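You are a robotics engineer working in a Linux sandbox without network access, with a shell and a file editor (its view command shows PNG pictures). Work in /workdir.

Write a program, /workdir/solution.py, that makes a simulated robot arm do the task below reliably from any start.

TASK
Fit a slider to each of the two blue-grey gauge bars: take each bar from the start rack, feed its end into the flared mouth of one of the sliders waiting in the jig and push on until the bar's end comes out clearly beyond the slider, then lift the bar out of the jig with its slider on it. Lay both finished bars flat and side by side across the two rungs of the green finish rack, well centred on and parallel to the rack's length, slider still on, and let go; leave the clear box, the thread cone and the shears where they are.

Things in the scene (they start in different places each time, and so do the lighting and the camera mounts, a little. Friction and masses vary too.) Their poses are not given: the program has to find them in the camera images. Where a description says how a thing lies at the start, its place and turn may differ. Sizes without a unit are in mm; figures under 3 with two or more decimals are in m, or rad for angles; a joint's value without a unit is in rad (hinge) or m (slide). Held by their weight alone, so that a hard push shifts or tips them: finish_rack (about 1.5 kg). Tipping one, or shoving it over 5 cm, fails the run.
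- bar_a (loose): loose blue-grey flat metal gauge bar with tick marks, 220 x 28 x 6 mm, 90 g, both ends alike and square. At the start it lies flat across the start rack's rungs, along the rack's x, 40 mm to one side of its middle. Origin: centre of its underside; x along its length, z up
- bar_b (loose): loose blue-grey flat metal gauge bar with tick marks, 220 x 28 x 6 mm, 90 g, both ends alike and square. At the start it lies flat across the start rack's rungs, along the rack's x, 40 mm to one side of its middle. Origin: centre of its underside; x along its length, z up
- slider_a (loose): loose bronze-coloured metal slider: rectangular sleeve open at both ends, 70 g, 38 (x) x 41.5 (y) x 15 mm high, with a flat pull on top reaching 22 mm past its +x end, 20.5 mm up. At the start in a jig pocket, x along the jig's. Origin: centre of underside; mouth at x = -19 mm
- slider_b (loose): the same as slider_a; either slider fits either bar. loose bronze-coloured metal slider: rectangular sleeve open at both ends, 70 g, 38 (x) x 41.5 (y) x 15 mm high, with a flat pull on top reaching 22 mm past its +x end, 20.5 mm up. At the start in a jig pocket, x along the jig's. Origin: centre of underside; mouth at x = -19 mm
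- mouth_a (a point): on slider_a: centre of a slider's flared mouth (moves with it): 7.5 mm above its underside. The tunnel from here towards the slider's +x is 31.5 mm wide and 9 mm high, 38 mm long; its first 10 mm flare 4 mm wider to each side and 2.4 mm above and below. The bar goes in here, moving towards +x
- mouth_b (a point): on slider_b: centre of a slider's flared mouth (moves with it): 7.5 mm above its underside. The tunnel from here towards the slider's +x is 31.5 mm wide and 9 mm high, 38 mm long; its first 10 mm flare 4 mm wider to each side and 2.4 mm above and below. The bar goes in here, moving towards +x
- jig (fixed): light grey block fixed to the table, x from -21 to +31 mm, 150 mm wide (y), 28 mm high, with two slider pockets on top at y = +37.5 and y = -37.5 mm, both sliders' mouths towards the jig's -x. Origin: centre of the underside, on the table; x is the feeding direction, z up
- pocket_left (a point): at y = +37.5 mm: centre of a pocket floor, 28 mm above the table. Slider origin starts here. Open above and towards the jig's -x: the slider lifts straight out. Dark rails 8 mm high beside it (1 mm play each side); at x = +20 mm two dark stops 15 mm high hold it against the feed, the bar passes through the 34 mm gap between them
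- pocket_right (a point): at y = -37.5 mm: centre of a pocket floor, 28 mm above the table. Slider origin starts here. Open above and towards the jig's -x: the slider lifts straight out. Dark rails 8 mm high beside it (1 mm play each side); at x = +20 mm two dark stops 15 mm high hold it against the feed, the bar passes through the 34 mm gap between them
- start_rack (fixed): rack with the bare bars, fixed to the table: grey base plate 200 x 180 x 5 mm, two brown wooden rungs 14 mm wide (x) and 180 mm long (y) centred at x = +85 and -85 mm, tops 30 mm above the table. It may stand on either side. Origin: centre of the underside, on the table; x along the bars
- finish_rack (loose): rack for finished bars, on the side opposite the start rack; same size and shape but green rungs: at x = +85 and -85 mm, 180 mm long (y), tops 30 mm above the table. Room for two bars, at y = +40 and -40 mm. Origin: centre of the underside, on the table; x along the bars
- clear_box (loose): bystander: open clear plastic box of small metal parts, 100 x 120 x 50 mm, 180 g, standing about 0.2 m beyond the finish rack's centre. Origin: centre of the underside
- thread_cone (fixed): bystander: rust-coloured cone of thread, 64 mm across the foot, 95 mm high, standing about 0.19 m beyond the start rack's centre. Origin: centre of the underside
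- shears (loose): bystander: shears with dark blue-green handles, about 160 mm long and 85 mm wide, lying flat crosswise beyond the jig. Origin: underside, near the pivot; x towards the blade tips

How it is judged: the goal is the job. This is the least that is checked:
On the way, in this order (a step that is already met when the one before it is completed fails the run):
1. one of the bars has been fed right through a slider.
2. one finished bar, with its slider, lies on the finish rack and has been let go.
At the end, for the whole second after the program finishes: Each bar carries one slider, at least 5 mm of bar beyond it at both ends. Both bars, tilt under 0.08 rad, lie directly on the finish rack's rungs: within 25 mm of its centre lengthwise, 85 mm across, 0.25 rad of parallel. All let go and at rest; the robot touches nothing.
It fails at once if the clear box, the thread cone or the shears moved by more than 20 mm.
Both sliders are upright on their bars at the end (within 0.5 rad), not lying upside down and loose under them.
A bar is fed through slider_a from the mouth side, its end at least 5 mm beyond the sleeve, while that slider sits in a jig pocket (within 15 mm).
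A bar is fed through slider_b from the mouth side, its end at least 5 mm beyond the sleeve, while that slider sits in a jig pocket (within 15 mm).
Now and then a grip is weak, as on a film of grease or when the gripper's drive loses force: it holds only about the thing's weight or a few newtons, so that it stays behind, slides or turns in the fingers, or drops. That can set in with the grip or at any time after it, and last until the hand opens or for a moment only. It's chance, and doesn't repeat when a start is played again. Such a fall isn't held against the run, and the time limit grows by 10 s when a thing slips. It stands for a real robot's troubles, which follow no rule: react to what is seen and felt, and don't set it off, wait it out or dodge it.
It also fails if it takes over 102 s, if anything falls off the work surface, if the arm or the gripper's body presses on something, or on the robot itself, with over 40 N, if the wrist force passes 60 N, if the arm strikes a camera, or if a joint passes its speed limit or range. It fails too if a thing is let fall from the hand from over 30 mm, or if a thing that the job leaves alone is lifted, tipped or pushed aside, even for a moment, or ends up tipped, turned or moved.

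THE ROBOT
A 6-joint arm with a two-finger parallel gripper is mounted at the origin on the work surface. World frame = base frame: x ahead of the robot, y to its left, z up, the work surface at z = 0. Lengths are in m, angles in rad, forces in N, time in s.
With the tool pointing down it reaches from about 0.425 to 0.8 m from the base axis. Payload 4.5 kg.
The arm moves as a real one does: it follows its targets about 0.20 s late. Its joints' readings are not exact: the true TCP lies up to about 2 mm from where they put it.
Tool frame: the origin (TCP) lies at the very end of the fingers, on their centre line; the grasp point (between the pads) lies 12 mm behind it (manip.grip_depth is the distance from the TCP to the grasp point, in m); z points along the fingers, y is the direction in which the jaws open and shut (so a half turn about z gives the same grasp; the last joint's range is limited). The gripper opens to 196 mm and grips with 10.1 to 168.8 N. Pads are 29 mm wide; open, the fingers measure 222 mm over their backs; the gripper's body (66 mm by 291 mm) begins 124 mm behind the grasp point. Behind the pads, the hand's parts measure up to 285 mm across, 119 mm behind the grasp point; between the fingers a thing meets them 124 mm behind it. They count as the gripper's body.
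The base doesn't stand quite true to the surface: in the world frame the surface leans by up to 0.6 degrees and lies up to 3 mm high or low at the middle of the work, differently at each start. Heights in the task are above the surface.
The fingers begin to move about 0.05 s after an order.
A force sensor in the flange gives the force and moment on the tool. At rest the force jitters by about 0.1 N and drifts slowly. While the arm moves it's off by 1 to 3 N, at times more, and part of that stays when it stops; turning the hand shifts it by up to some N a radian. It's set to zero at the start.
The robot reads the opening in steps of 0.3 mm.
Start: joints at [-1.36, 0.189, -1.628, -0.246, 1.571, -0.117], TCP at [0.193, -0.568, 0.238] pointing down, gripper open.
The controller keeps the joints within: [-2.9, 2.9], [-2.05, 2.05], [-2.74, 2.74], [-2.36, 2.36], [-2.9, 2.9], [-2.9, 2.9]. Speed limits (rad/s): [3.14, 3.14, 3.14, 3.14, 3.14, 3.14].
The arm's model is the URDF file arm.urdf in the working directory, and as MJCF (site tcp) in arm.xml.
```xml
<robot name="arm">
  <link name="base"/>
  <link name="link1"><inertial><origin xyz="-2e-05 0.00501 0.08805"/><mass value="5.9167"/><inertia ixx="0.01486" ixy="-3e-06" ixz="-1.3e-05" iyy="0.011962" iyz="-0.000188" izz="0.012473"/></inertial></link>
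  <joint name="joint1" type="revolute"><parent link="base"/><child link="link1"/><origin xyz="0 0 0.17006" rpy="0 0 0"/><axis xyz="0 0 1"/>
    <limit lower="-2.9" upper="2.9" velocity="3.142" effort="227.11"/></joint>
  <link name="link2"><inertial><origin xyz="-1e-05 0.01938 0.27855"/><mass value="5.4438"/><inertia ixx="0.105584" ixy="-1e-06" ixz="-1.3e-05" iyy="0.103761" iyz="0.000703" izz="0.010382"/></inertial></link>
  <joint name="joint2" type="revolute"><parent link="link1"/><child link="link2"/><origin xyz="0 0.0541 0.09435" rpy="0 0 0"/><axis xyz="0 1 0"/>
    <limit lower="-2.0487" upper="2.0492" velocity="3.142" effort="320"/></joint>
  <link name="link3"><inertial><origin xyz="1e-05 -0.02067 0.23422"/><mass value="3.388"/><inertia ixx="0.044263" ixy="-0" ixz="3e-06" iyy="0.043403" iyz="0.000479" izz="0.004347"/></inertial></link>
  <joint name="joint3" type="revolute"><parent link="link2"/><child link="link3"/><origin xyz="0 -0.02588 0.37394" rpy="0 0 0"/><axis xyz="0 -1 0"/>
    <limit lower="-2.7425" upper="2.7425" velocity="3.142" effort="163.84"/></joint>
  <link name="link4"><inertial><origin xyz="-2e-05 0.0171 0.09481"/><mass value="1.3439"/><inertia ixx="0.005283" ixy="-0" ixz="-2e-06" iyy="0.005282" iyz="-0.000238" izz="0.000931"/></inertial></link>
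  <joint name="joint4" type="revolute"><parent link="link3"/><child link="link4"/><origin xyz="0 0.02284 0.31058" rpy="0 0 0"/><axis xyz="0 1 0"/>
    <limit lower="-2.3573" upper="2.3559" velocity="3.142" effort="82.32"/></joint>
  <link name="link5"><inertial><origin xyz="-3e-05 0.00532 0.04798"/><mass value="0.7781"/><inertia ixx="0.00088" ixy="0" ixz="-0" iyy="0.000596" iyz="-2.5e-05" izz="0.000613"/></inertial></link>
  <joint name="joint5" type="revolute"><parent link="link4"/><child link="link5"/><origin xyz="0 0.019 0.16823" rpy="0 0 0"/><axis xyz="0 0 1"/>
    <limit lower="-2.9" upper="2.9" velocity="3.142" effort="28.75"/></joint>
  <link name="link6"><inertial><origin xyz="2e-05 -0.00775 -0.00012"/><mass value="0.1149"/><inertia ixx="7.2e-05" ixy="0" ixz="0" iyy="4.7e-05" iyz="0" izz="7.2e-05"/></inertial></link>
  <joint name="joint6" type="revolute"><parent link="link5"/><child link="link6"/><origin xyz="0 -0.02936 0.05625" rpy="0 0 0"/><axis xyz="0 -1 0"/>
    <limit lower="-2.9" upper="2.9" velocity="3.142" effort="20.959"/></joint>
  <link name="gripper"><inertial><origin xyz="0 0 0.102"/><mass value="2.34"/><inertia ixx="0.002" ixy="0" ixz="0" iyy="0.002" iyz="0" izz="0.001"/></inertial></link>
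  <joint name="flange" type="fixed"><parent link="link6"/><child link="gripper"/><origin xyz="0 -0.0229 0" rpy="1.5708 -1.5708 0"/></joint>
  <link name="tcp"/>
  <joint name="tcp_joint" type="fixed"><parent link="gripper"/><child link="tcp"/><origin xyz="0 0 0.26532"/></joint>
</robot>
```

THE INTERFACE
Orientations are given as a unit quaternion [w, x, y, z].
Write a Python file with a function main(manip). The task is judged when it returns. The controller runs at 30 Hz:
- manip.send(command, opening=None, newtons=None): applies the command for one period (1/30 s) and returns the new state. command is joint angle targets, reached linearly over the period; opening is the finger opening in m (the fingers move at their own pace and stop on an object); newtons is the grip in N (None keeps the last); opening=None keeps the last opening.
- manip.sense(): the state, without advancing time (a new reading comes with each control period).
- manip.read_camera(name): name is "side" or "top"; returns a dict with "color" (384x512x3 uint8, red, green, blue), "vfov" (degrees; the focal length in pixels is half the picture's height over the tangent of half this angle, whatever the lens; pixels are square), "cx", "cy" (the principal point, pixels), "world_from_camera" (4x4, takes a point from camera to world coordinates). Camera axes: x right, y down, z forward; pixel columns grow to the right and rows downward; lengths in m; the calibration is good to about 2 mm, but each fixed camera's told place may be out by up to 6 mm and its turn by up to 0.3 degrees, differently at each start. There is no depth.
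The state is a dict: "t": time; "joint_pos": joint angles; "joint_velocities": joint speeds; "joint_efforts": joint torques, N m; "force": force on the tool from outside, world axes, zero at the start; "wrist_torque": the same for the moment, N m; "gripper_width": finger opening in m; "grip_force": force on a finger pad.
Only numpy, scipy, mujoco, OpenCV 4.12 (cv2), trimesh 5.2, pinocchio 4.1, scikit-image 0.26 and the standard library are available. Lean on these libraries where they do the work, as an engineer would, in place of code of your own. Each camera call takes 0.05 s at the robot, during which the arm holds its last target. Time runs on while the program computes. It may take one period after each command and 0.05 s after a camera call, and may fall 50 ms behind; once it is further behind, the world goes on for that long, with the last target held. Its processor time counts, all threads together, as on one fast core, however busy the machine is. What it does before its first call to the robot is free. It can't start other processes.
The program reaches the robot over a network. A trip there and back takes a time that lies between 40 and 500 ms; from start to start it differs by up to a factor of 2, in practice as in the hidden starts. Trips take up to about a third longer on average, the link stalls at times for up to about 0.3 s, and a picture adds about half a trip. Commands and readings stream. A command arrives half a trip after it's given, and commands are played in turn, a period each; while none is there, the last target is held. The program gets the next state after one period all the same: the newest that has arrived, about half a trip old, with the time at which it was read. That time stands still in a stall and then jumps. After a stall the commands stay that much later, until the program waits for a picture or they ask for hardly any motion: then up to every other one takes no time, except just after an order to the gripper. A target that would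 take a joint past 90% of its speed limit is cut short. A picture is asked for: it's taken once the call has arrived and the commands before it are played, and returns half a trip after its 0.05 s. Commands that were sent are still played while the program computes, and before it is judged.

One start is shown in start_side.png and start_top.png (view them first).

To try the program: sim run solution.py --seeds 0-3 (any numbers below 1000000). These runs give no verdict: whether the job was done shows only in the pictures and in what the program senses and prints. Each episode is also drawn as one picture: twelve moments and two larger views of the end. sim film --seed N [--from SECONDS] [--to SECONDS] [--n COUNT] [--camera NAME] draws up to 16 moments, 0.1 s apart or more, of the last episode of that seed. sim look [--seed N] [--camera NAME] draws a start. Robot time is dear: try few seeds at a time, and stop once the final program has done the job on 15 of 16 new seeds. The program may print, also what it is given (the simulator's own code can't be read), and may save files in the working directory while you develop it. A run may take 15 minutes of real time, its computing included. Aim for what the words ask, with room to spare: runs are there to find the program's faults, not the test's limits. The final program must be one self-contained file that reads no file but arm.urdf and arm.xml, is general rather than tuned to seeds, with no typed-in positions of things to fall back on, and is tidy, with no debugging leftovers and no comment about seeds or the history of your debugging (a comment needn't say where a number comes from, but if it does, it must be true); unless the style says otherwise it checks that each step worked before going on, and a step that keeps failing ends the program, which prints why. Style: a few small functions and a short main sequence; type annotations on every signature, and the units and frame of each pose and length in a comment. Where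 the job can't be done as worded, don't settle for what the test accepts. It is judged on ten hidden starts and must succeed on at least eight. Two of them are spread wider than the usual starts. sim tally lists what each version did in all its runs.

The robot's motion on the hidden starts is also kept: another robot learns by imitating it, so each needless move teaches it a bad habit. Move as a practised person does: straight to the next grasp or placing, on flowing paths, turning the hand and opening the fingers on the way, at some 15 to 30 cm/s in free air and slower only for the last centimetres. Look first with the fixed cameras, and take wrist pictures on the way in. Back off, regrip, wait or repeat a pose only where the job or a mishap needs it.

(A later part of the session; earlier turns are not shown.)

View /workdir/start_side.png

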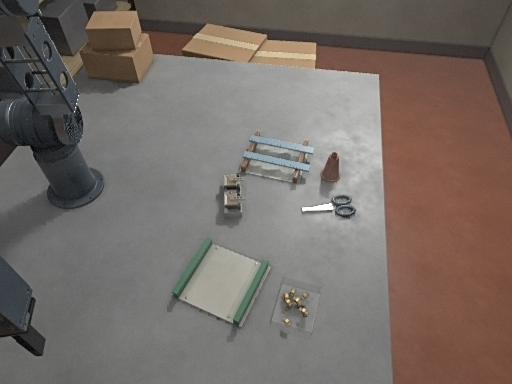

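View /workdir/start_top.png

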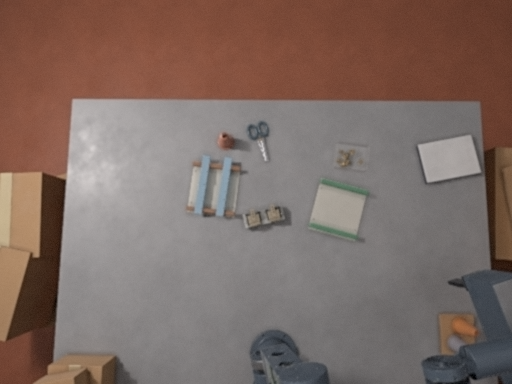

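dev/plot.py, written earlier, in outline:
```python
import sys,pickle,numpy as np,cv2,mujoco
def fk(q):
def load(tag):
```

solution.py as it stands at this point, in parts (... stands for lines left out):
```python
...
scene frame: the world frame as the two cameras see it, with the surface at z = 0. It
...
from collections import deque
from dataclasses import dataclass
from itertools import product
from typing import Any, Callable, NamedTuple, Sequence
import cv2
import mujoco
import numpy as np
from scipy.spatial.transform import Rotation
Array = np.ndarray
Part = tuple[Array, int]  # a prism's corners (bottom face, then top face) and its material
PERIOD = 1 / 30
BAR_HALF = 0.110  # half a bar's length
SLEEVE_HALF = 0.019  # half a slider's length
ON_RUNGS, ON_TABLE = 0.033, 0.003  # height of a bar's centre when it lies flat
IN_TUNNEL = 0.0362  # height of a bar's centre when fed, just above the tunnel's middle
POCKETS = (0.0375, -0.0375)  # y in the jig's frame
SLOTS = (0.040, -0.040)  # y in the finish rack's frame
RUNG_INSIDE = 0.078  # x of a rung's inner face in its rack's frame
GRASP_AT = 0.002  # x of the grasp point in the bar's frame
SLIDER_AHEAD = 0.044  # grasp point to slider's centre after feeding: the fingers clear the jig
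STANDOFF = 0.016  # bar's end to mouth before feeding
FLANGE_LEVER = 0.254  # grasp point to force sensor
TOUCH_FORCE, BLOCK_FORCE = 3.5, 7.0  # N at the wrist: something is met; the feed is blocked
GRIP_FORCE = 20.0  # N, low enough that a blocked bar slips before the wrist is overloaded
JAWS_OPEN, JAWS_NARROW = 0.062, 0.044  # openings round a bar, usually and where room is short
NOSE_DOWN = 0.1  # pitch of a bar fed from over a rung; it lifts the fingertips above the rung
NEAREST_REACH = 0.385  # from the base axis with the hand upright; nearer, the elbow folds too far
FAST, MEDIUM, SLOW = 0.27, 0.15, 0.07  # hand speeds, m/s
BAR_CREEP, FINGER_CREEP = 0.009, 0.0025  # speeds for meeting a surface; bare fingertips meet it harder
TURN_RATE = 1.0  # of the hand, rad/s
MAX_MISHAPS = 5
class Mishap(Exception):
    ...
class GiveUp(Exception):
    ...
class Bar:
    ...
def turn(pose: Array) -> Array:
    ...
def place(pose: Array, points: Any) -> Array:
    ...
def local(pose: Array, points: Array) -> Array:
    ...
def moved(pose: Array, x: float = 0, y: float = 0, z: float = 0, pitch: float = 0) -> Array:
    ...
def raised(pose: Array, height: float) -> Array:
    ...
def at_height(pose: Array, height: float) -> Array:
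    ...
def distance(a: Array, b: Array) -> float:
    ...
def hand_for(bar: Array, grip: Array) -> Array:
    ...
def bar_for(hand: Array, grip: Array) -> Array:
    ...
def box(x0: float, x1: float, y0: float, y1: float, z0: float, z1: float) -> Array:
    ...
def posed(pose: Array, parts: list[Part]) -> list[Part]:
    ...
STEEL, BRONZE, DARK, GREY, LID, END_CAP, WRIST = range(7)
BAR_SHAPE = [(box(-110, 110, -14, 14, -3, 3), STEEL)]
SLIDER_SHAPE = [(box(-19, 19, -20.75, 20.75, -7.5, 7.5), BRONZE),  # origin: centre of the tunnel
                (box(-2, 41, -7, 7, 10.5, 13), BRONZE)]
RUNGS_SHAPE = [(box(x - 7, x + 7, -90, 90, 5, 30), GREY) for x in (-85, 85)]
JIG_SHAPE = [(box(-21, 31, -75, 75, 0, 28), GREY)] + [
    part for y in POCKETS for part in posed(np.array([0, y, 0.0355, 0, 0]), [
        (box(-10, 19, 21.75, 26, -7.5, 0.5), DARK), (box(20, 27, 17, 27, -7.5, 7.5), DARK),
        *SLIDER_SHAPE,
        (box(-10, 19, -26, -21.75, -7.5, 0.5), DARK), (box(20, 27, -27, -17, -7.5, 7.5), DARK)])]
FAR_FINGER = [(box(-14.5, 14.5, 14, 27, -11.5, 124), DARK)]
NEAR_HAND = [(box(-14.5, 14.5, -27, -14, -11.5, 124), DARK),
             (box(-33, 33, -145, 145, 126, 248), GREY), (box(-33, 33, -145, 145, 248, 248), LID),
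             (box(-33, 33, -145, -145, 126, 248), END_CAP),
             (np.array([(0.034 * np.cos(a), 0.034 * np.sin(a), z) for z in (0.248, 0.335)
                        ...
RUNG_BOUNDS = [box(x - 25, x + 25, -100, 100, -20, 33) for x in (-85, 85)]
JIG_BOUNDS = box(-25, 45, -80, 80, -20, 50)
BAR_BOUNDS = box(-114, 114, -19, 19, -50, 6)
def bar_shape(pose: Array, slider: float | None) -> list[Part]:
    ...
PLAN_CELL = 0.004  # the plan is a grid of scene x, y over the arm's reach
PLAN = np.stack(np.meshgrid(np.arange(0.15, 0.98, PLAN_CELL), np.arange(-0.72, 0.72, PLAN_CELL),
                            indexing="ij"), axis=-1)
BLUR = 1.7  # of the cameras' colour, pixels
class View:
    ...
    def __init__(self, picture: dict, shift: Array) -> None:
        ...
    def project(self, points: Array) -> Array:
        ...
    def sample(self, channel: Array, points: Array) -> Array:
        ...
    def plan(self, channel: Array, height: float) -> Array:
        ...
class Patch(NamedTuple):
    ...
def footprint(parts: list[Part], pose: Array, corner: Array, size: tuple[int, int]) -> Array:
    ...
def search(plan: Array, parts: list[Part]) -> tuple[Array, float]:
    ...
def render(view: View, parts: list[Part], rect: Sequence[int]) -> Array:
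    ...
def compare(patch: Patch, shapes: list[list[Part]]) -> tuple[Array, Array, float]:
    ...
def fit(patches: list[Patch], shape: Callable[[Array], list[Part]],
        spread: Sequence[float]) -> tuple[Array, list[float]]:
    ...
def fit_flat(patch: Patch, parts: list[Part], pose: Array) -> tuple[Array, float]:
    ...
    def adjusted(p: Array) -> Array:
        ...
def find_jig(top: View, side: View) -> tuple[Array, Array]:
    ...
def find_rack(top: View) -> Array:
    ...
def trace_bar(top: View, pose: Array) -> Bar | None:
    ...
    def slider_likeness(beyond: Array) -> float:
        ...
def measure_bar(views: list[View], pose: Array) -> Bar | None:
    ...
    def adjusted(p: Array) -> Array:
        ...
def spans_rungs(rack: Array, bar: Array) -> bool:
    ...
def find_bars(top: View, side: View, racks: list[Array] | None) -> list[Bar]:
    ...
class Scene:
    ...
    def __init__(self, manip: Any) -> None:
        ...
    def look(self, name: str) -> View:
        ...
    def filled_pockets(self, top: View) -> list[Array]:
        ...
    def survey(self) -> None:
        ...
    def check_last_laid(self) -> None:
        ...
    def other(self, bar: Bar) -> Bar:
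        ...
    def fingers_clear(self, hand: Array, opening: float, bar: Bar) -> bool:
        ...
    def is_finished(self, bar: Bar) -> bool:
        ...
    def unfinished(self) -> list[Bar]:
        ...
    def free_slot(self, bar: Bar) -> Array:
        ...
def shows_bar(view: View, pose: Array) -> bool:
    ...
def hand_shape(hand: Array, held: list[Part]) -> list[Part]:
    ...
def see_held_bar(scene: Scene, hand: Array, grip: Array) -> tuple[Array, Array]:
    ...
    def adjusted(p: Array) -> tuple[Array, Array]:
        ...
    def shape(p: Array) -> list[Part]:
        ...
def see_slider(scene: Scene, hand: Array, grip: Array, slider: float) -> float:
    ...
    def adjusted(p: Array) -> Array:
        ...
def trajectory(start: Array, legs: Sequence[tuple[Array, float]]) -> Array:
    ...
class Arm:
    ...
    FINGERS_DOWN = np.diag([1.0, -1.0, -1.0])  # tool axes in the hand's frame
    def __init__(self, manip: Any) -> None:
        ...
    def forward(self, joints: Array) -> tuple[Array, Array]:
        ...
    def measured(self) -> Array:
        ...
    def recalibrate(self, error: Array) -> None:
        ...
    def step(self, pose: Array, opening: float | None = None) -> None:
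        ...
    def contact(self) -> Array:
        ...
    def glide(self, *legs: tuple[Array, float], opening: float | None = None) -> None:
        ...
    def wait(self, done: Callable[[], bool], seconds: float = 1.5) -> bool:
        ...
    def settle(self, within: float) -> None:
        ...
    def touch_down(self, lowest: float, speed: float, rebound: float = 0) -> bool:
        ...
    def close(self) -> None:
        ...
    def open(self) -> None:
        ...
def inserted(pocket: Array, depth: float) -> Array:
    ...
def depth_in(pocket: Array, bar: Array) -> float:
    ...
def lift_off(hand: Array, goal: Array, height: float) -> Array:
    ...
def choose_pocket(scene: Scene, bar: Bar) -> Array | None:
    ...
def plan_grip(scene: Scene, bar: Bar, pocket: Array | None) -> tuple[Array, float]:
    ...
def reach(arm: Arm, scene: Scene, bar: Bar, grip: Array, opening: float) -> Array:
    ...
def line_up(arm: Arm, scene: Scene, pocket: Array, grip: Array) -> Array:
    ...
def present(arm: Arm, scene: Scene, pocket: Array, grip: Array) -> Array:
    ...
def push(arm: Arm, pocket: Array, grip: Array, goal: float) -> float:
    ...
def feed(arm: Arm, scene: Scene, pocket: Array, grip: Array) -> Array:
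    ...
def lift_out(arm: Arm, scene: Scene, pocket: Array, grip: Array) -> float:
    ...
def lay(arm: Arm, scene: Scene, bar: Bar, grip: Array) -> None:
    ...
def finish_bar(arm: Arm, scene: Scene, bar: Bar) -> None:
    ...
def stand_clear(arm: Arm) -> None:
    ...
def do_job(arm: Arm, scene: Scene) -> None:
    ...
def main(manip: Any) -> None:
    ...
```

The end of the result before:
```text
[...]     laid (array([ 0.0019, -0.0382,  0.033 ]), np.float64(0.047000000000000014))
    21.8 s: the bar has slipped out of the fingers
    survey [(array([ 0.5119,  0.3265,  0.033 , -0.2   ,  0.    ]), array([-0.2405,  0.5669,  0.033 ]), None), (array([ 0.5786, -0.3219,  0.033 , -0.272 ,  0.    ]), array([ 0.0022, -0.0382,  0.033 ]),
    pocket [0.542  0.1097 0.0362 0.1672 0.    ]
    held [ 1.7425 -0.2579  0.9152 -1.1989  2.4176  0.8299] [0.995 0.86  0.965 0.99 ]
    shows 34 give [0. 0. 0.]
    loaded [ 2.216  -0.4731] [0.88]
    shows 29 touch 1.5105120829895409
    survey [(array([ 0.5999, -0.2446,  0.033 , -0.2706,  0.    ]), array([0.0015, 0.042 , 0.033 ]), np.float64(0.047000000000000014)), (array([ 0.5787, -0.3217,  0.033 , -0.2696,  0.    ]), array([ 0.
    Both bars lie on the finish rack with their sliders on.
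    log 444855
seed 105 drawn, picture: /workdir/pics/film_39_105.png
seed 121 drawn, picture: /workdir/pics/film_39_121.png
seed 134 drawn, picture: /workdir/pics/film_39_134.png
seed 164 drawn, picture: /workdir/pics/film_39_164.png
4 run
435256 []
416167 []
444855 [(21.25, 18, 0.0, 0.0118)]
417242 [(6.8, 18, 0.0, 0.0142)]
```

```bash
cd /workdir/dev; python - <<'E'
from plot import *
import glob
np.set_printoptions(precision=2,suppress=True,linewidth=200)
D,p=load('435256')
op=[i for i,l in enumerate(D['log']) if l[1]==.062 and D['gripper_width'][i]<.03]
for k in op:
  for i in range(k-9,k+8): print(D['t'][i].round(3),(D['cmd'][i,2]*1e3).round(1),(D['pos'][i,2]*1e3).round(1),D['force'][i].round(1),D['wrist_torque'][i].round(2),D['gripper_width'][i].round(4),'<' if i==k else '')
  print()
for f in glob.glob('/workdir/data/r_*.pkl'):
    D,p=load(f[-10:-4]); op=[i for i,l in enumerate(D['log']) if l[1]==.062 and .026<D['gripper_width'][i]<.03]
    print(f[-10:-4],[round(float(D['force'][k-2:k+6,2].max()-np.median(D['force'][k-30:k,2])),1) for k in op],end='; ')
E
```

View /workdir/pics/film_39_134.png

```text
13.267 33.5 36.3 [ 3.2  3.2 -0.9] [0.  0.1 0. ] 0.0278 
13.3 33.2 36.0 [ 3.1  2.9 -0.6] [-0.01  0.11 -0.01] 0.0278 
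13.333 32.9 35.8 [3.4 3.1 0.2] [-0.06  0.2   0.02] 0.0278 
13.367 32.6 35.5 [3.4 2.7 1.3] [-0.12  0.3   0.02] 0.0278 
13.4 32.3 35.3 [3.3 2.5 2.1] [-0.15  0.39  0.02] 0.0278 
13.433 32.0 35.1 [3.7 3.  1.9] [-0.01  0.3  -0.02] 0.0278 
13.467 31.7 34.8 [3.7 3.  1.4] [-0.01  0.23 -0.01] 0.0278 
13.5 31.4 34.7 [2.6 2.2 5.3] [-0.15  0.44 -0.02] 0.0278 
13.533 34.7 34.6 [2.3 2.1 7.4] [-0.3   0.52 -0.03] 0.0278 
13.567 34.7 34.6 [1.6 1.4 9.4] [-0.42  0.67 -0.02] 0.0278 <
13.6 34.7 34.6 [ 1.2  1.5 10.3] [-0.4   0.67 -0.01] 0.0278 
13.633 34.7 34.6 [ 1.2  1.3 11.7] [-0.46  0.69 -0.02] 0.0278 
13.667 34.7 34.6 [1.5 1.4 9.6] [-0.38  0.61 -0.  ] 0.0278 
13.7 34.7 34.4 [ 3.1  3.3 -0.6] [ 0.06 -0.   -0.  ] 0.0293 
13.733 34.7 34.0 [ 2.5  3.5 -0.4] [-0.    0.03 -0.01] 0.034 
13.767 34.7 33.8 [ 2.7  3.  -0.3] [ 0.01  0.05 -0.01] 0.04 
13.8 34.7 33.5 [ 2.9  3.3 -0.4] [ 0.02  0.04 -0.01] 0.0465 

27.467 36.4 49.3 [ 2.   2.6 -1.4] [0.11 0.13 0.01] 0.0278 
27.5 36.2 47.3 [ 3.2  2.9 -1.3] [ 0.02 -0.06 -0.02] 0.0278 
27.533 36.0 45.7 [2.8 3.3 1.2] [-0.   -0.23 -0.07] 0.0278 
27.567 35.9 44.3 [3.1 2.9 1.5] [-0.02 -0.26 -0.06] 0.0278 
27.592 35.9 43.3 [3.1 2.6 1.9] [-0.06 -0.27 -0.06] 0.0278 
27.633 35.9 41.5 [3.5 2.8 1.2] [-0.06 -0.33 -0.08] 0.0278 
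27.667 35.6 40.3 [3.1 2.9 1.9] [-0.04 -0.32 -0.05] 0.0278 
27.7 35.3 40.0 [ 3.1  2.9 13.7] [-0.37  0.11 -0.02] 0.0278 
27.733 40.0 40.0 [ 0.9  1.2 16.9] [-0.69  0.46 -0.01] 0.0278 
27.767 40.0 40.0 [ 0.4  0.7 18.8] [-0.77  0.6  -0.03] 0.0278 <
27.8 40.0 40.0 [ 0.1  0.1 20.9] [-0.82  0.65 -0.02] 0.0278 
27.833 40.0 39.9 [ 0.1  0.2 22.3] [-0.85  0.71 -0.02] 0.0278 
27.867 40.0 40.0 [ 0.9  0.1 19.9] [-0.79  0.52 -0.03] 0.0278 
27.9 40.0 39.5 [ 4.1  3.8 -1.3] [ 0.06 -0.05 -0.01] 0.0293 
27.933 40.0 38.7 [ 2.6  3.5 -0.8] [ 0.    0.05 -0.02] 0.034 
27.967 40.0 38.1 [ 2.7  3.3 -1.6] [ 0.    0.03 -0.01] 0.04 
28.0 40.0 38.0 [ 2.9  3.1 -1. ] [ 0.01  0.02 -0.01] 0.0465 

403875 [13.8, 13.1]; 414273 [21.5, 25.7]; 413203 [1.2, 13.7, 2.0, 13.1]; 417242 [16.4, 16.3]; 450299 [16.1, 15.8]; 402442 [17.2, 19.4]; 418088 [13.5, 15.8]; 415510 [11.3, 12.9]; 412780 [17.9, 18.1]; 423706 [11.2, 5.3]; 421584 [13.4, 2.2, 0.0, 16.9]; 444855 [15.4, 14.5]; 416167 [15.6, 15.7]; 394110 [16.9, 4.2, 0.2]; 424915 [14.3, 4.1]; 405292 [14.7, 14.0]; 440678 [11.7, 13.5]; 435256 [12.5, 23.1]; 414050 [12.3, 13.3]; 450961 [20.9, 12.8];
```

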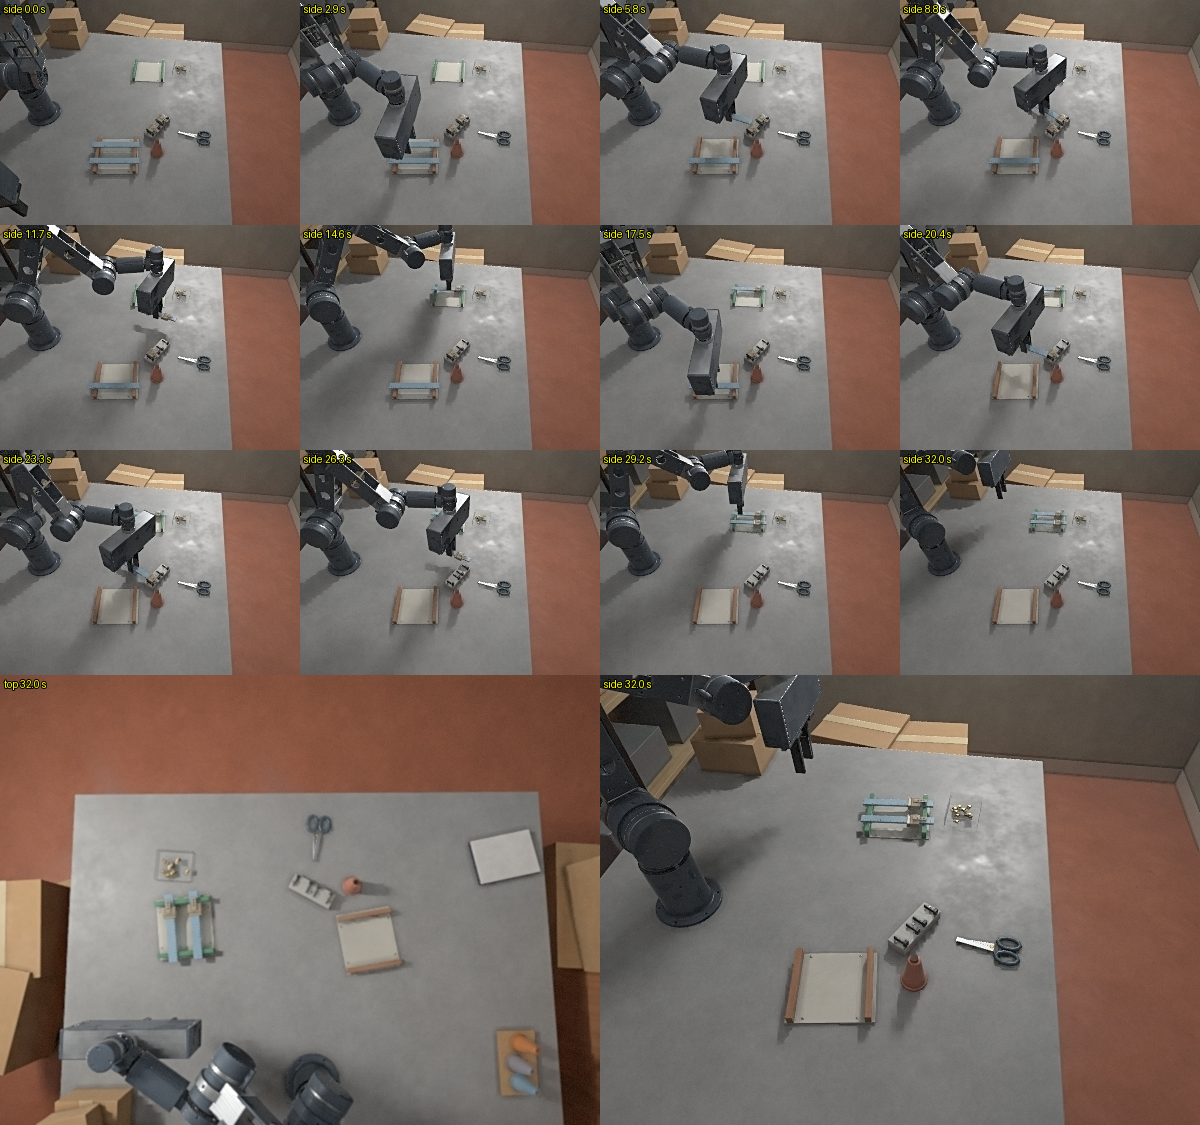

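```bash
cd /workdir; sed -i 's/TOUCH_FORCE, BLOCK_FORCE = 3.5, 7.0/TOUCH_FORCE, BLOCK_FORCE = 5.0, 7.0/' solution.py; cp solution.py dev/solution_dev.py; grep -v '#DEV' dev/solution_dev.py > solution.py; python - <<'E'
import ast
t=ast.parse(open('/workdir/solution.py').read())
for n in ast.walk(t):
    if isinstance(n,ast.FunctionDef):
        a=n.args; miss=[x.arg for x in a.args+a.kwonlyargs+([a.vararg] if a.vararg else []) if x.annotation is None and x.arg!='self']
        if miss or n.returns is None: print(n.name,miss)
E
grep -n "print(" solution.py; sed -n '1,/^class Scene/p' solution.py
```

```text
206:def footprint(parts: list[Part], pose: Array, corner: Array, size: tuple[int, int]) -> Array:
220:        inside = footprint(parts, np.array([0, 0, 0, yaw, 0]), np.full(2, -half * PLAN_CELL),
381:        blue[footprint([(box(-150, 150, -24, 24, 0, 0), STEEL)], pose, PLAN[0, 0], blue.shape) > 0] = 0
857:            print(f"{arm.state['t']:.1f} s: {mishap}")
869:        print("Both bars lie on the finish rack with their sliders on.")
871:        print(f"Stopped: {reason}.")
"""Feed two gauge bars through the sliders in the jig and lay them on the finish rack.

Units are m, rad, N and s unless a comment says otherwise.

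A pose is [x, y, z, yaw, pitch]; positive pitch lowers the +x end. Poses are in the
scene frame: the world frame as the two cameras see it, with the surface at z = 0. It
is some millimetres off the arm's own frame; the difference is measured by looking at
the hand in front of the jig.
A bar's frame: origin at its centre, x towards the end that goes through the slider.
The hand's frame: origin at the grasp point, y across the jaws, z up the fingers.
A grip is the hand's pose in the frame of the bar it holds. A pocket is the pose of the centre
of a slider's tunnel in the jig, x in the feeding direction. Heights are above the surface.
"""
from collections import deque
from dataclasses import dataclass
from itertools import product
from typing import Any, Callable, NamedTuple, Sequence

import cv2
import mujoco
import numpy as np
from scipy.spatial.transform import Rotation

Array = np.ndarray
Part = tuple[Array, int]  # a prism's corners (bottom face, then top face) and its material

PERIOD = 1 / 30
BAR_HALF = 0.110  # half a bar's length
SLEEVE_HALF = 0.019  # half a slider's length
ON_RUNGS, ON_TABLE = 0.033, 0.003  # height of a bar's centre when it lies flat
IN_TUNNEL = 0.0362  # height of a bar's centre when fed, just above the tunnel's middle
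POCKETS = (0.0375, -0.0375)  # y in the jig's frame
SLOTS = (0.040, -0.040)  # y in the finish rack's frame
RUNG_INSIDE = 0.078  # x of a rung's inner face in its rack's frame
GRASP_AT = 0.002  # x of the grasp point in the bar's frame
SLIDER_AHEAD = 0.044  # grasp point to slider's centre after feeding: the fingers clear the jig
STANDOFF = 0.016  # bar's end to mouth before feeding
FLANGE_LEVER = 0.254  # grasp point to force sensor
TOUCH_FORCE, BLOCK_FORCE = 5.0, 7.0  # N at the wrist: something is met; the feed is blocked
GRIP_FORCE = 20.0  # N, low enough that a blocked bar slips before the wrist is overloaded
JAWS_OPEN, JAWS_NARROW = 0.062, 0.044  # openings round a bar, usually and where room is short
NOSE_DOWN = 0.1  # pitch of a bar fed from over a rung; it lifts the fingertips above the rung
NEAREST_REACH = 0.385  # from the base axis with the hand upright; nearer, the elbow folds too far
FAST, MEDIUM, SLOW = 0.27, 0.15, 0.07  # hand speeds, m/s
BAR_CREEP, FINGER_CREEP = 0.009, 0.0025  # speeds for meeting a surface; bare fingertips meet it harder
TURN_RATE = 1.0  # of the hand, rad/s
MAX_MISHAPS = 5


class Mishap(Exception):
    """A step did not work; a fresh look and another try may mend it."""


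class GiveUp(Exception):
    """The job cannot go on."""


@dataclass
class Bar:
    pose: Array  # scene frame
    slider: float | None = None  # x of its slider's centre in the bar's frame


# ---------------------------------------------------------------- geometry

def turn(pose: Array) -> Array:
    """The 3x3 rotation of a pose."""
    return Rotation.from_euler("ZY", pose[3:5]).as_matrix()


def place(pose: Array, points: Any) -> Array:
    """Points given in the frame of a pose, in that pose's parent frame."""
    return np.asarray(points) @ turn(pose).T + pose[:3]


def local(pose: Array, points: Array) -> Array:
    """The inverse of place."""
    return (points - pose[:3]) @ turn(pose)


def moved(pose: Array, x: float = 0, y: float = 0, z: float = 0, pitch: float = 0) -> Array:
    """A pose shifted along its own axes, then pitched."""
    return np.r_[place(pose, [x, y, z]), pose[3], pose[4] + pitch]


def raised(pose: Array, height: float) -> Array:
    """A pose shifted straight up."""
    return pose + [0, 0, height, 0, 0]


def at_height(pose: Array, height: float) -> Array:
    """A pose shifted straight up or down to a height."""
    return raised(pose, height - pose[2])


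def distance(a: Array, b: Array) -> float:
    """Horizontal distance between two poses."""
    return float(np.linalg.norm((a - b)[:2]))


def hand_for(bar: Array, grip: Array) -> Array:
    """The hand's pose that puts the held bar at a pose."""
    return moved(bar, *grip[:3], grip[4])


def bar_for(hand: Array, grip: Array) -> Array:
    """The inverse of hand_for."""
    return moved(moved(hand, pitch=-grip[4]), *-grip[:3])


# ---------------------------------------------------------------- shapes, listed far to near

def box(x0: float, x1: float, y0: float, y1: float, z0: float, z1: float) -> Array:
    """Corners, in m, of a box whose bounds are in mm."""
    outline = ((x0, y0), (x1, y0), (x1, y1), (x0, y1))
    return np.array([(x, y, z) for z in (z0, z1) for x, y in outline]) / 1000


def posed(pose: Array, parts: list[Part]) -> list[Part]:
    """Parts given in the frame of a pose, in that pose's parent frame."""
    rotation = turn(pose)
    return [(corners @ rotation.T + pose[:3], material) for corners, material in parts]


STEEL, BRONZE, DARK, GREY, LID, END_CAP, WRIST = range(7)
BAR_SHAPE = [(box(-110, 110, -14, 14, -3, 3), STEEL)]
SLIDER_SHAPE = [(box(-19, 19, -20.75, 20.75, -7.5, 7.5), BRONZE),  # origin: centre of the tunnel
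                (box(-2, 41, -7, 7, 10.5, 13), BRONZE)]
RUNGS_SHAPE = [(box(x - 7, x + 7, -90, 90, 5, 30), GREY) for x in (-85, 85)]
JIG_SHAPE = [(box(-21, 31, -75, 75, 0, 28), GREY)] + [
    part for y in POCKETS for part in posed(np.array([0, y, 0.0355, 0, 0]), [
        (box(-10, 19, 21.75, 26, -7.5, 0.5), DARK), (box(20, 27, 17, 27, -7.5, 7.5), DARK),
        *SLIDER_SHAPE,
        (box(-10, 19, -26, -21.75, -7.5, 0.5), DARK), (box(20, 27, -27, -17, -7.5, 7.5), DARK)])]
FAR_FINGER = [(box(-14.5, 14.5, 14, 27, -11.5, 124), DARK)]
NEAR_HAND = [(box(-14.5, 14.5, -27, -14, -11.5, 124), DARK),
             (box(-33, 33, -145, 145, 126, 248), GREY), (box(-33, 33, -145, 145, 248, 248), LID),
             (box(-33, 33, -145, -145, 126, 248), END_CAP),
             (np.array([(0.034 * np.cos(a), 0.034 * np.sin(a), z) for z in (0.248, 0.335)
                        for a in np.arange(12) * np.pi / 6]), WRIST)]


# Bounds of what the fingertips must keep out of, with a margin, each in its thing's own frame.
RUNG_BOUNDS = [box(x - 25, x + 25, -100, 100, -20, 33) for x in (-85, 85)]
JIG_BOUNDS = box(-25, 45, -80, 80, -20, 50)
BAR_BOUNDS = box(-114, 114, -19, 19, -50, 6)


def bar_shape(pose: Array, slider: float | None) -> list[Part]:
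    """A bar in the scene frame; slider: x of the slider hanging on it, in the bar's frame."""
    hanging = [] if slider is None else posed(moved(pose, x=slider, z=-0.0015), SLIDER_SHAPE)
    return posed(pose, BAR_SHAPE) + hanging


# ---------------------------------------------------------------- vision

PLAN_CELL = 0.004  # the plan is a grid of scene x, y over the arm's reach
PLAN = np.stack(np.meshgrid(np.arange(0.15, 0.98, PLAN_CELL), np.arange(-0.72, 0.72, PLAN_CELL),
                            indexing="ij"), axis=-1)
BLUR = 1.7  # of the cameras' colour, pixels


class View:
    """One picture, as brightness and colour channels measured against the grey table."""

    def __init__(self, picture: dict, shift: Array) -> None:
        """shift: correction to the camera's told place, scene frame."""
        rgb = picture["color"].astype(np.float32) + 1
        self.rotation = picture["world_from_camera"][:3, :3]
        self.origin = picture["world_from_camera"][:3, 3] + shift
        self.focal = rgb.shape[0] / 2 / np.tan(np.radians(picture["vfov"]) / 2)
        self.centre = np.array([picture["cx"], picture["cy"]])
        table = self.plan(rgb, 0.0)[::4, ::4].reshape(-1, 3)
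        level = table.mean(axis=1, keepdims=True)
        red, green, blue = cv2.split(rgb / (np.median(table / level, axis=0) * np.median(level)))
        self.bright = cv2.GaussianBlur((red + green + blue) / 3, (0, 0), BLUR)
        self.shade = np.minimum(self.bright, 0.9)  # without the glare
        self.warm = red - blue
        self.hue = self.warm / self.bright
        self.blue = np.maximum(-self.warm, 0)
        self.green = np.maximum(green - np.maximum(red, blue), 0)

    def project(self, points: Array) -> Array:
        """Pixel (column, row) of scene points."""
        ahead = (points - self.origin) @ self.rotation
        return self.focal * ahead[..., :2] / ahead[..., 2:] + self.centre

    def sample(self, channel: Array, points: Array) -> Array:
        """A channel's values at a 2-D array of scene points."""
        return cv2.remap(channel, self.project(points).astype(np.float32), None,
                         cv2.INTER_LINEAR, borderMode=cv2.BORDER_REPLICATE)

    def plan(self, channel: Array, height: float) -> Array:
        """A channel over the plan, true to scale at one height."""
        return self.sample(channel, np.dstack([PLAN, np.full(PLAN.shape[:2], height)]))


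class Patch(NamedTuple):
    """A piece of a picture for a shape to be fitted to."""
    view: View
    channel: Array
    window: Array  # scene points whose outline bounds the piece
    backdrop: Array | None = None  # the same channel without the shape, if there is such a picture


def footprint(parts: list[Part], pose: Array, corner: Array, size: tuple[int, int]) -> Array:
    """Plan cells covered by parts at a pose; corner: scene x, y of the first cell."""
    cells = np.zeros(size, np.uint8)
    for corners, _ in posed(pose, parts):
        outline = (corners[:, 1::-1] - corner[::-1]) / PLAN_CELL * 16
        cv2.fillConvexPoly(cells, cv2.convexHull(outline.astype(np.int32)), 1, shift=4)
    return cells


def search(plan: Array, parts: list[Part]) -> tuple[Array, float]:
    """The pose, facing away from the robot, where parts stand out most in a plan, and by how much."""
    half = int(max(np.hypot(*corners[:, :2].T).max() for corners, _ in parts) / PLAN_CELL) + 5
    best, contrast = np.zeros(5), -np.inf
    for yaw in np.arange(-1.5, 1.6, 0.1):
        inside = footprint(parts, np.array([0, 0, 0, yaw, 0]), np.full(2, -half * PLAN_CELL),
                           (2 * half + 1, 2 * half + 1))
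        around = cv2.dilate(inside, np.ones((9, 9))) - inside
        kernel = (inside / inside.sum() - around / around.sum()).astype(np.float32)
        _, peak, _, (column, row) = cv2.minMaxLoc(cv2.matchTemplate(plan, kernel, cv2.TM_CCORR))
        if peak > contrast:
            best, contrast = np.r_[PLAN[row + half, column + half], 0, yaw, 0], peak
    return best, contrast


def render(view: View, parts: list[Part], rect: Sequence[int]) -> Array:
    """Layers over a rectangle of pixels: how much each material shows (sides at half strength),
    and last how much of the background does."""
    left, top, width, height = rect
    fine = int(np.clip(360 / max(width, height), 3, 8))  # samples across a pixel
    labels = np.zeros((height * fine, width * fine), np.uint8)
    for corners, material in parts:
        outline = np.int32(((view.project(corners) - [left, top] + 0.5) * fine - 0.5) * 16)
        cv2.fillConvexPoly(labels, cv2.convexHull(outline), 2 * material + 1, shift=4)
        cv2.fillConvexPoly(labels, outline[len(outline) // 2:], 2 * material + 2, shift=4)
    tables = [np.roll(np.uint8([128, 255] + [0] * 254), 2 * material + 1)
              for material in sorted({material for _, material in parts})] + [np.uint8([255] + [0] * 255)]
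    layers = [cv2.resize(cv2.LUT(labels, table), (width, height), interpolation=cv2.INTER_AREA) for table in tables]
    return np.dstack([cv2.GaussianBlur(layer / np.float32(255), (0, 0), BLUR) for layer in layers])


def compare(patch: Patch, shapes: list[list[Part]]) -> tuple[Array, Array, float]:
    """Weighted slopes and residuals of a patch against shapes[0], and the share of it explained.

    The other shapes each have one parameter nudged. Each material's colour is fitted freely.
    """
    mask = np.zeros(patch.channel.shape, np.uint8)
    cv2.fillConvexPoly(mask, cv2.convexHull(np.int32(patch.view.project(patch.window))), 1)
    if not mask.any():
        return np.zeros((0, len(shapes) - 1)), np.zeros(0), 0.0
    left, top, width, height = cv2.boundingRect(mask)
    rect = (left - 4, top - 4, width + 8, height + 8)
    rows, columns = np.nonzero(mask)
    seen = patch.channel[rows, columns]
    backdrop = np.zeros_like(seen) if patch.backdrop is None else patch.backdrop[rows, columns]
    terms = []
    for shape in shapes:
        layers = render(patch.view, shape, rect)[rows - rect[1], columns - rect[0]]
        terms.append(np.c_[layers[:, :-1], backdrop * layers[:, -1], np.ones(len(seen))])
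    weights = np.ones(len(seen))
    for _ in range(3):
        weighted = terms[0] * weights[:, None]
        solver = np.linalg.solve(weighted.T @ weighted + 1e-3 * np.eye(weighted.shape[1]), weighted.T)
        colours = solver @ (seen * weights)
        residuals = seen - terms[0] @ colours
        noise = residuals.std() + 1e-3
        weights = 1 / np.sqrt(1 + (residuals / (2 * noise)) ** 2)
    slopes = np.stack([(nudged - terms[0]) @ colours for nudged in terms[1:]], axis=1) * weights[:, None]
    slopes -= weighted @ (solver @ slopes)
    noise *= 3.5 * BLUR  # neighbouring pixels do not err independently
    return slopes / noise, residuals * weights / noise, 1 - residuals.var() / (seen.var() + 1e-6)


def fit(patches: list[Patch], shape: Callable[[Array], list[Part]],
        spread: Sequence[float]) -> tuple[Array, list[float]]:
    """Gauss-Newton fit of a shape's parameters, all lengths, each expected within its spread of zero.

    Also returns the share of each patch that the shape explains.
    """
    nudge, found, prior = 0.0015, np.zeros(len(spread)), np.diag(1 / np.array(spread))
    for _ in range(8):
        shapes = [shape(found + one * nudge) for one in np.eye(len(found) + 1, len(found), -1)]
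        slopes, residuals, explained = zip(*(compare(patch, shapes) for patch in patches))
        change = np.linalg.lstsq(np.vstack([np.vstack(slopes) / nudge, prior]),
                                 np.concatenate([*residuals, -prior @ found]), rcond=None)[0]
        found = found + change
        if np.abs(change).max() < 0.0004:
            break
    return found, list(explained)


def fit_flat(patch: Patch, parts: list[Part], pose: Array) -> tuple[Array, float]:
    """Refine x, y and yaw of the pose of parts; also returns the share of the patch explained."""
    def adjusted(p: Array) -> Array:
        return pose + [p[0], p[1], 0, p[2] / 0.05, 0]  # yaw as a shift 50 mm from the origin
    found, explained = fit([patch], lambda p: posed(adjusted(p), parts), [0.01, 0.01, 0.005])
    return adjusted(found), explained[0]


def find_jig(top: View, side: View) -> tuple[Array, Array]:
    """The jig's pose as the top camera sees it and as the side camera does."""
    bronze = np.interp(top.plan(top.hue, 0.043), [0.08, 0.17, 0.27, 0.40], [0, 1, 1, 0]).astype(np.float32)
    pose, _ = search(bronze, [part for part in JIG_SHAPE if part[1] == BRONZE])
    poses = []
    for view in (top, side):
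        for window in (box(-40, 60, -85, 85, 32, 48), box(-32, 52, -70, 70, 35, 45)):  # wide, then free of clutter
            pose, explained = fit_flat(Patch(view, view.warm, place(pose, window)), JIG_SHAPE, pose)
        if explained < 0.6:
            raise GiveUp("the jig with its two sliders is not to be seen")
        poses.append(pose)
    return poses[0], poses[1]


def find_rack(top: View) -> Array:
    """The finish rack's pose."""
    pose, _ = search(top.plan(top.green, 0.03), RUNGS_SHAPE)
    window = place(pose, box(-110, 110, -110, 110, 30, 30))
    pose, explained = fit_flat(Patch(top, top.green, window), RUNGS_SHAPE, pose)
    if explained < 0.5:
        raise GiveUp("the finish rack is not to be seen")
    return pose


def trace_bar(top: View, pose: Array) -> Bar | None:
    """A bar's ends and slider, from the colours along a rough pose."""
    along = np.arange(-220, 221) / 1000
    strip = np.stack(np.meshgrid(along, [-0.006, 0, 0.006], 0.003), axis=-1)[:, :, 0]
    warm = top.sample(top.warm, place(pose, strip)).mean(axis=0)
    level = np.percentile(warm[110:330], 20)
    if level > -0.1:
        return None
    runs = np.flatnonzero(np.diff(np.r_[0, warm < 0.4 * level, 0])).reshape(-1, 2)
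    start, end = max(runs, key=lambda run: min(run[1], 330) - max(run[0], 110))  # mm along the strip
    if end - start > 196:
        return Bar(moved(pose, x=(along[start] + along[end - 1]) / 2))

    def slider_likeness(beyond: Array) -> float:
        """Bronze just past an end of the longest blue run, and blue again after that."""
        return beyond[5:30].sum() - 2 * np.minimum(beyond[40:80], 0).sum()
    way = 1 if slider_likeness(warm[end:]) > slider_likeness(warm[:start][::-1]) else -1
    tail = along[start] if way > 0 else along[end - 1]
    slider = way * ((end - start) / 1000 - BAR_HALF + SLEEVE_HALF)
    return Bar(moved(pose, x=tail + way * BAR_HALF), slider)


def measure_bar(views: list[View], pose: Array) -> Bar | None:
    """The bar near a rough pose. views: top, then side if its height and pitch are to be found too."""
    bar = trace_bar(views[0], pose)
    if bar is None:
        return None
    window = place(bar.pose, box(-130, 130, -30, 30, -10, 10))

    def adjusted(p: Array) -> Array:
        x, y, swing, z, dip = np.pad(p, (0, 5 - len(p)))  # swing and dip: of the bar's end
        return bar.pose + [x, y, z, swing / BAR_HALF, dip / BAR_HALF]
    found, explained = fit([Patch(view, view.blue, window) for view in views],
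                           lambda p: bar_shape(adjusted(p), bar.slider),
                           [0.008, 0.008, 0.008] + [0.015, 0.015] * (len(views) - 1))
    pose = adjusted(found)
    if bar.slider is None and pose[2] < ON_TABLE + 0.009 and abs(pose[4]) < 0.07:
        pose[2], pose[4] = ON_TABLE, 0
    return Bar(pose, bar.slider) if explained[0] > 0.6 else None


def spans_rungs(rack: Array, bar: Array) -> bool:
    """Whether, seen from above, a bar at a pose reaches over both rungs of a rack."""
    ends = local(rack, place(bar, [(-BAR_HALF, 0, 0), (BAR_HALF, 0, 0)]))
    return bool(ends[0, 0] < -RUNG_INSIDE and ends[1, 0] > RUNG_INSIDE and np.abs(ends[:, 1]).max() < 0.09)


def find_bars(top: View, side: View, racks: list[Array] | None) -> list[Bar]:
    """Both bars. One that spans none of the racks has its height found; racks is None if both lie on one."""
    blue = top.plan(top.blue, ON_RUNGS)
    bars = []
    for _ in range(2):
        pose, _ = search(blue, BAR_SHAPE)
        blue[footprint([(box(-150, 150, -24, 24, 0, 0), STEEL)], pose, PLAN[0, 0], blue.shape) > 0] = 0
        bar = measure_bar([top], at_height(pose, ON_RUNGS))
        if bar and racks and not any(spans_rungs(rack, bar.pose) for rack in racks):
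            lower = bar.pose[:3] + (bar.pose[:3] - top.origin) * 0.015 / top.origin[2]  # on the same line of sight
            bar = measure_bar([top, side], np.r_[lower, bar.pose[3:]])
        if bar is None:
            raise GiveUp("a bar is not to be seen")
        bars.append(bar)
    return bars


class Scene:
```

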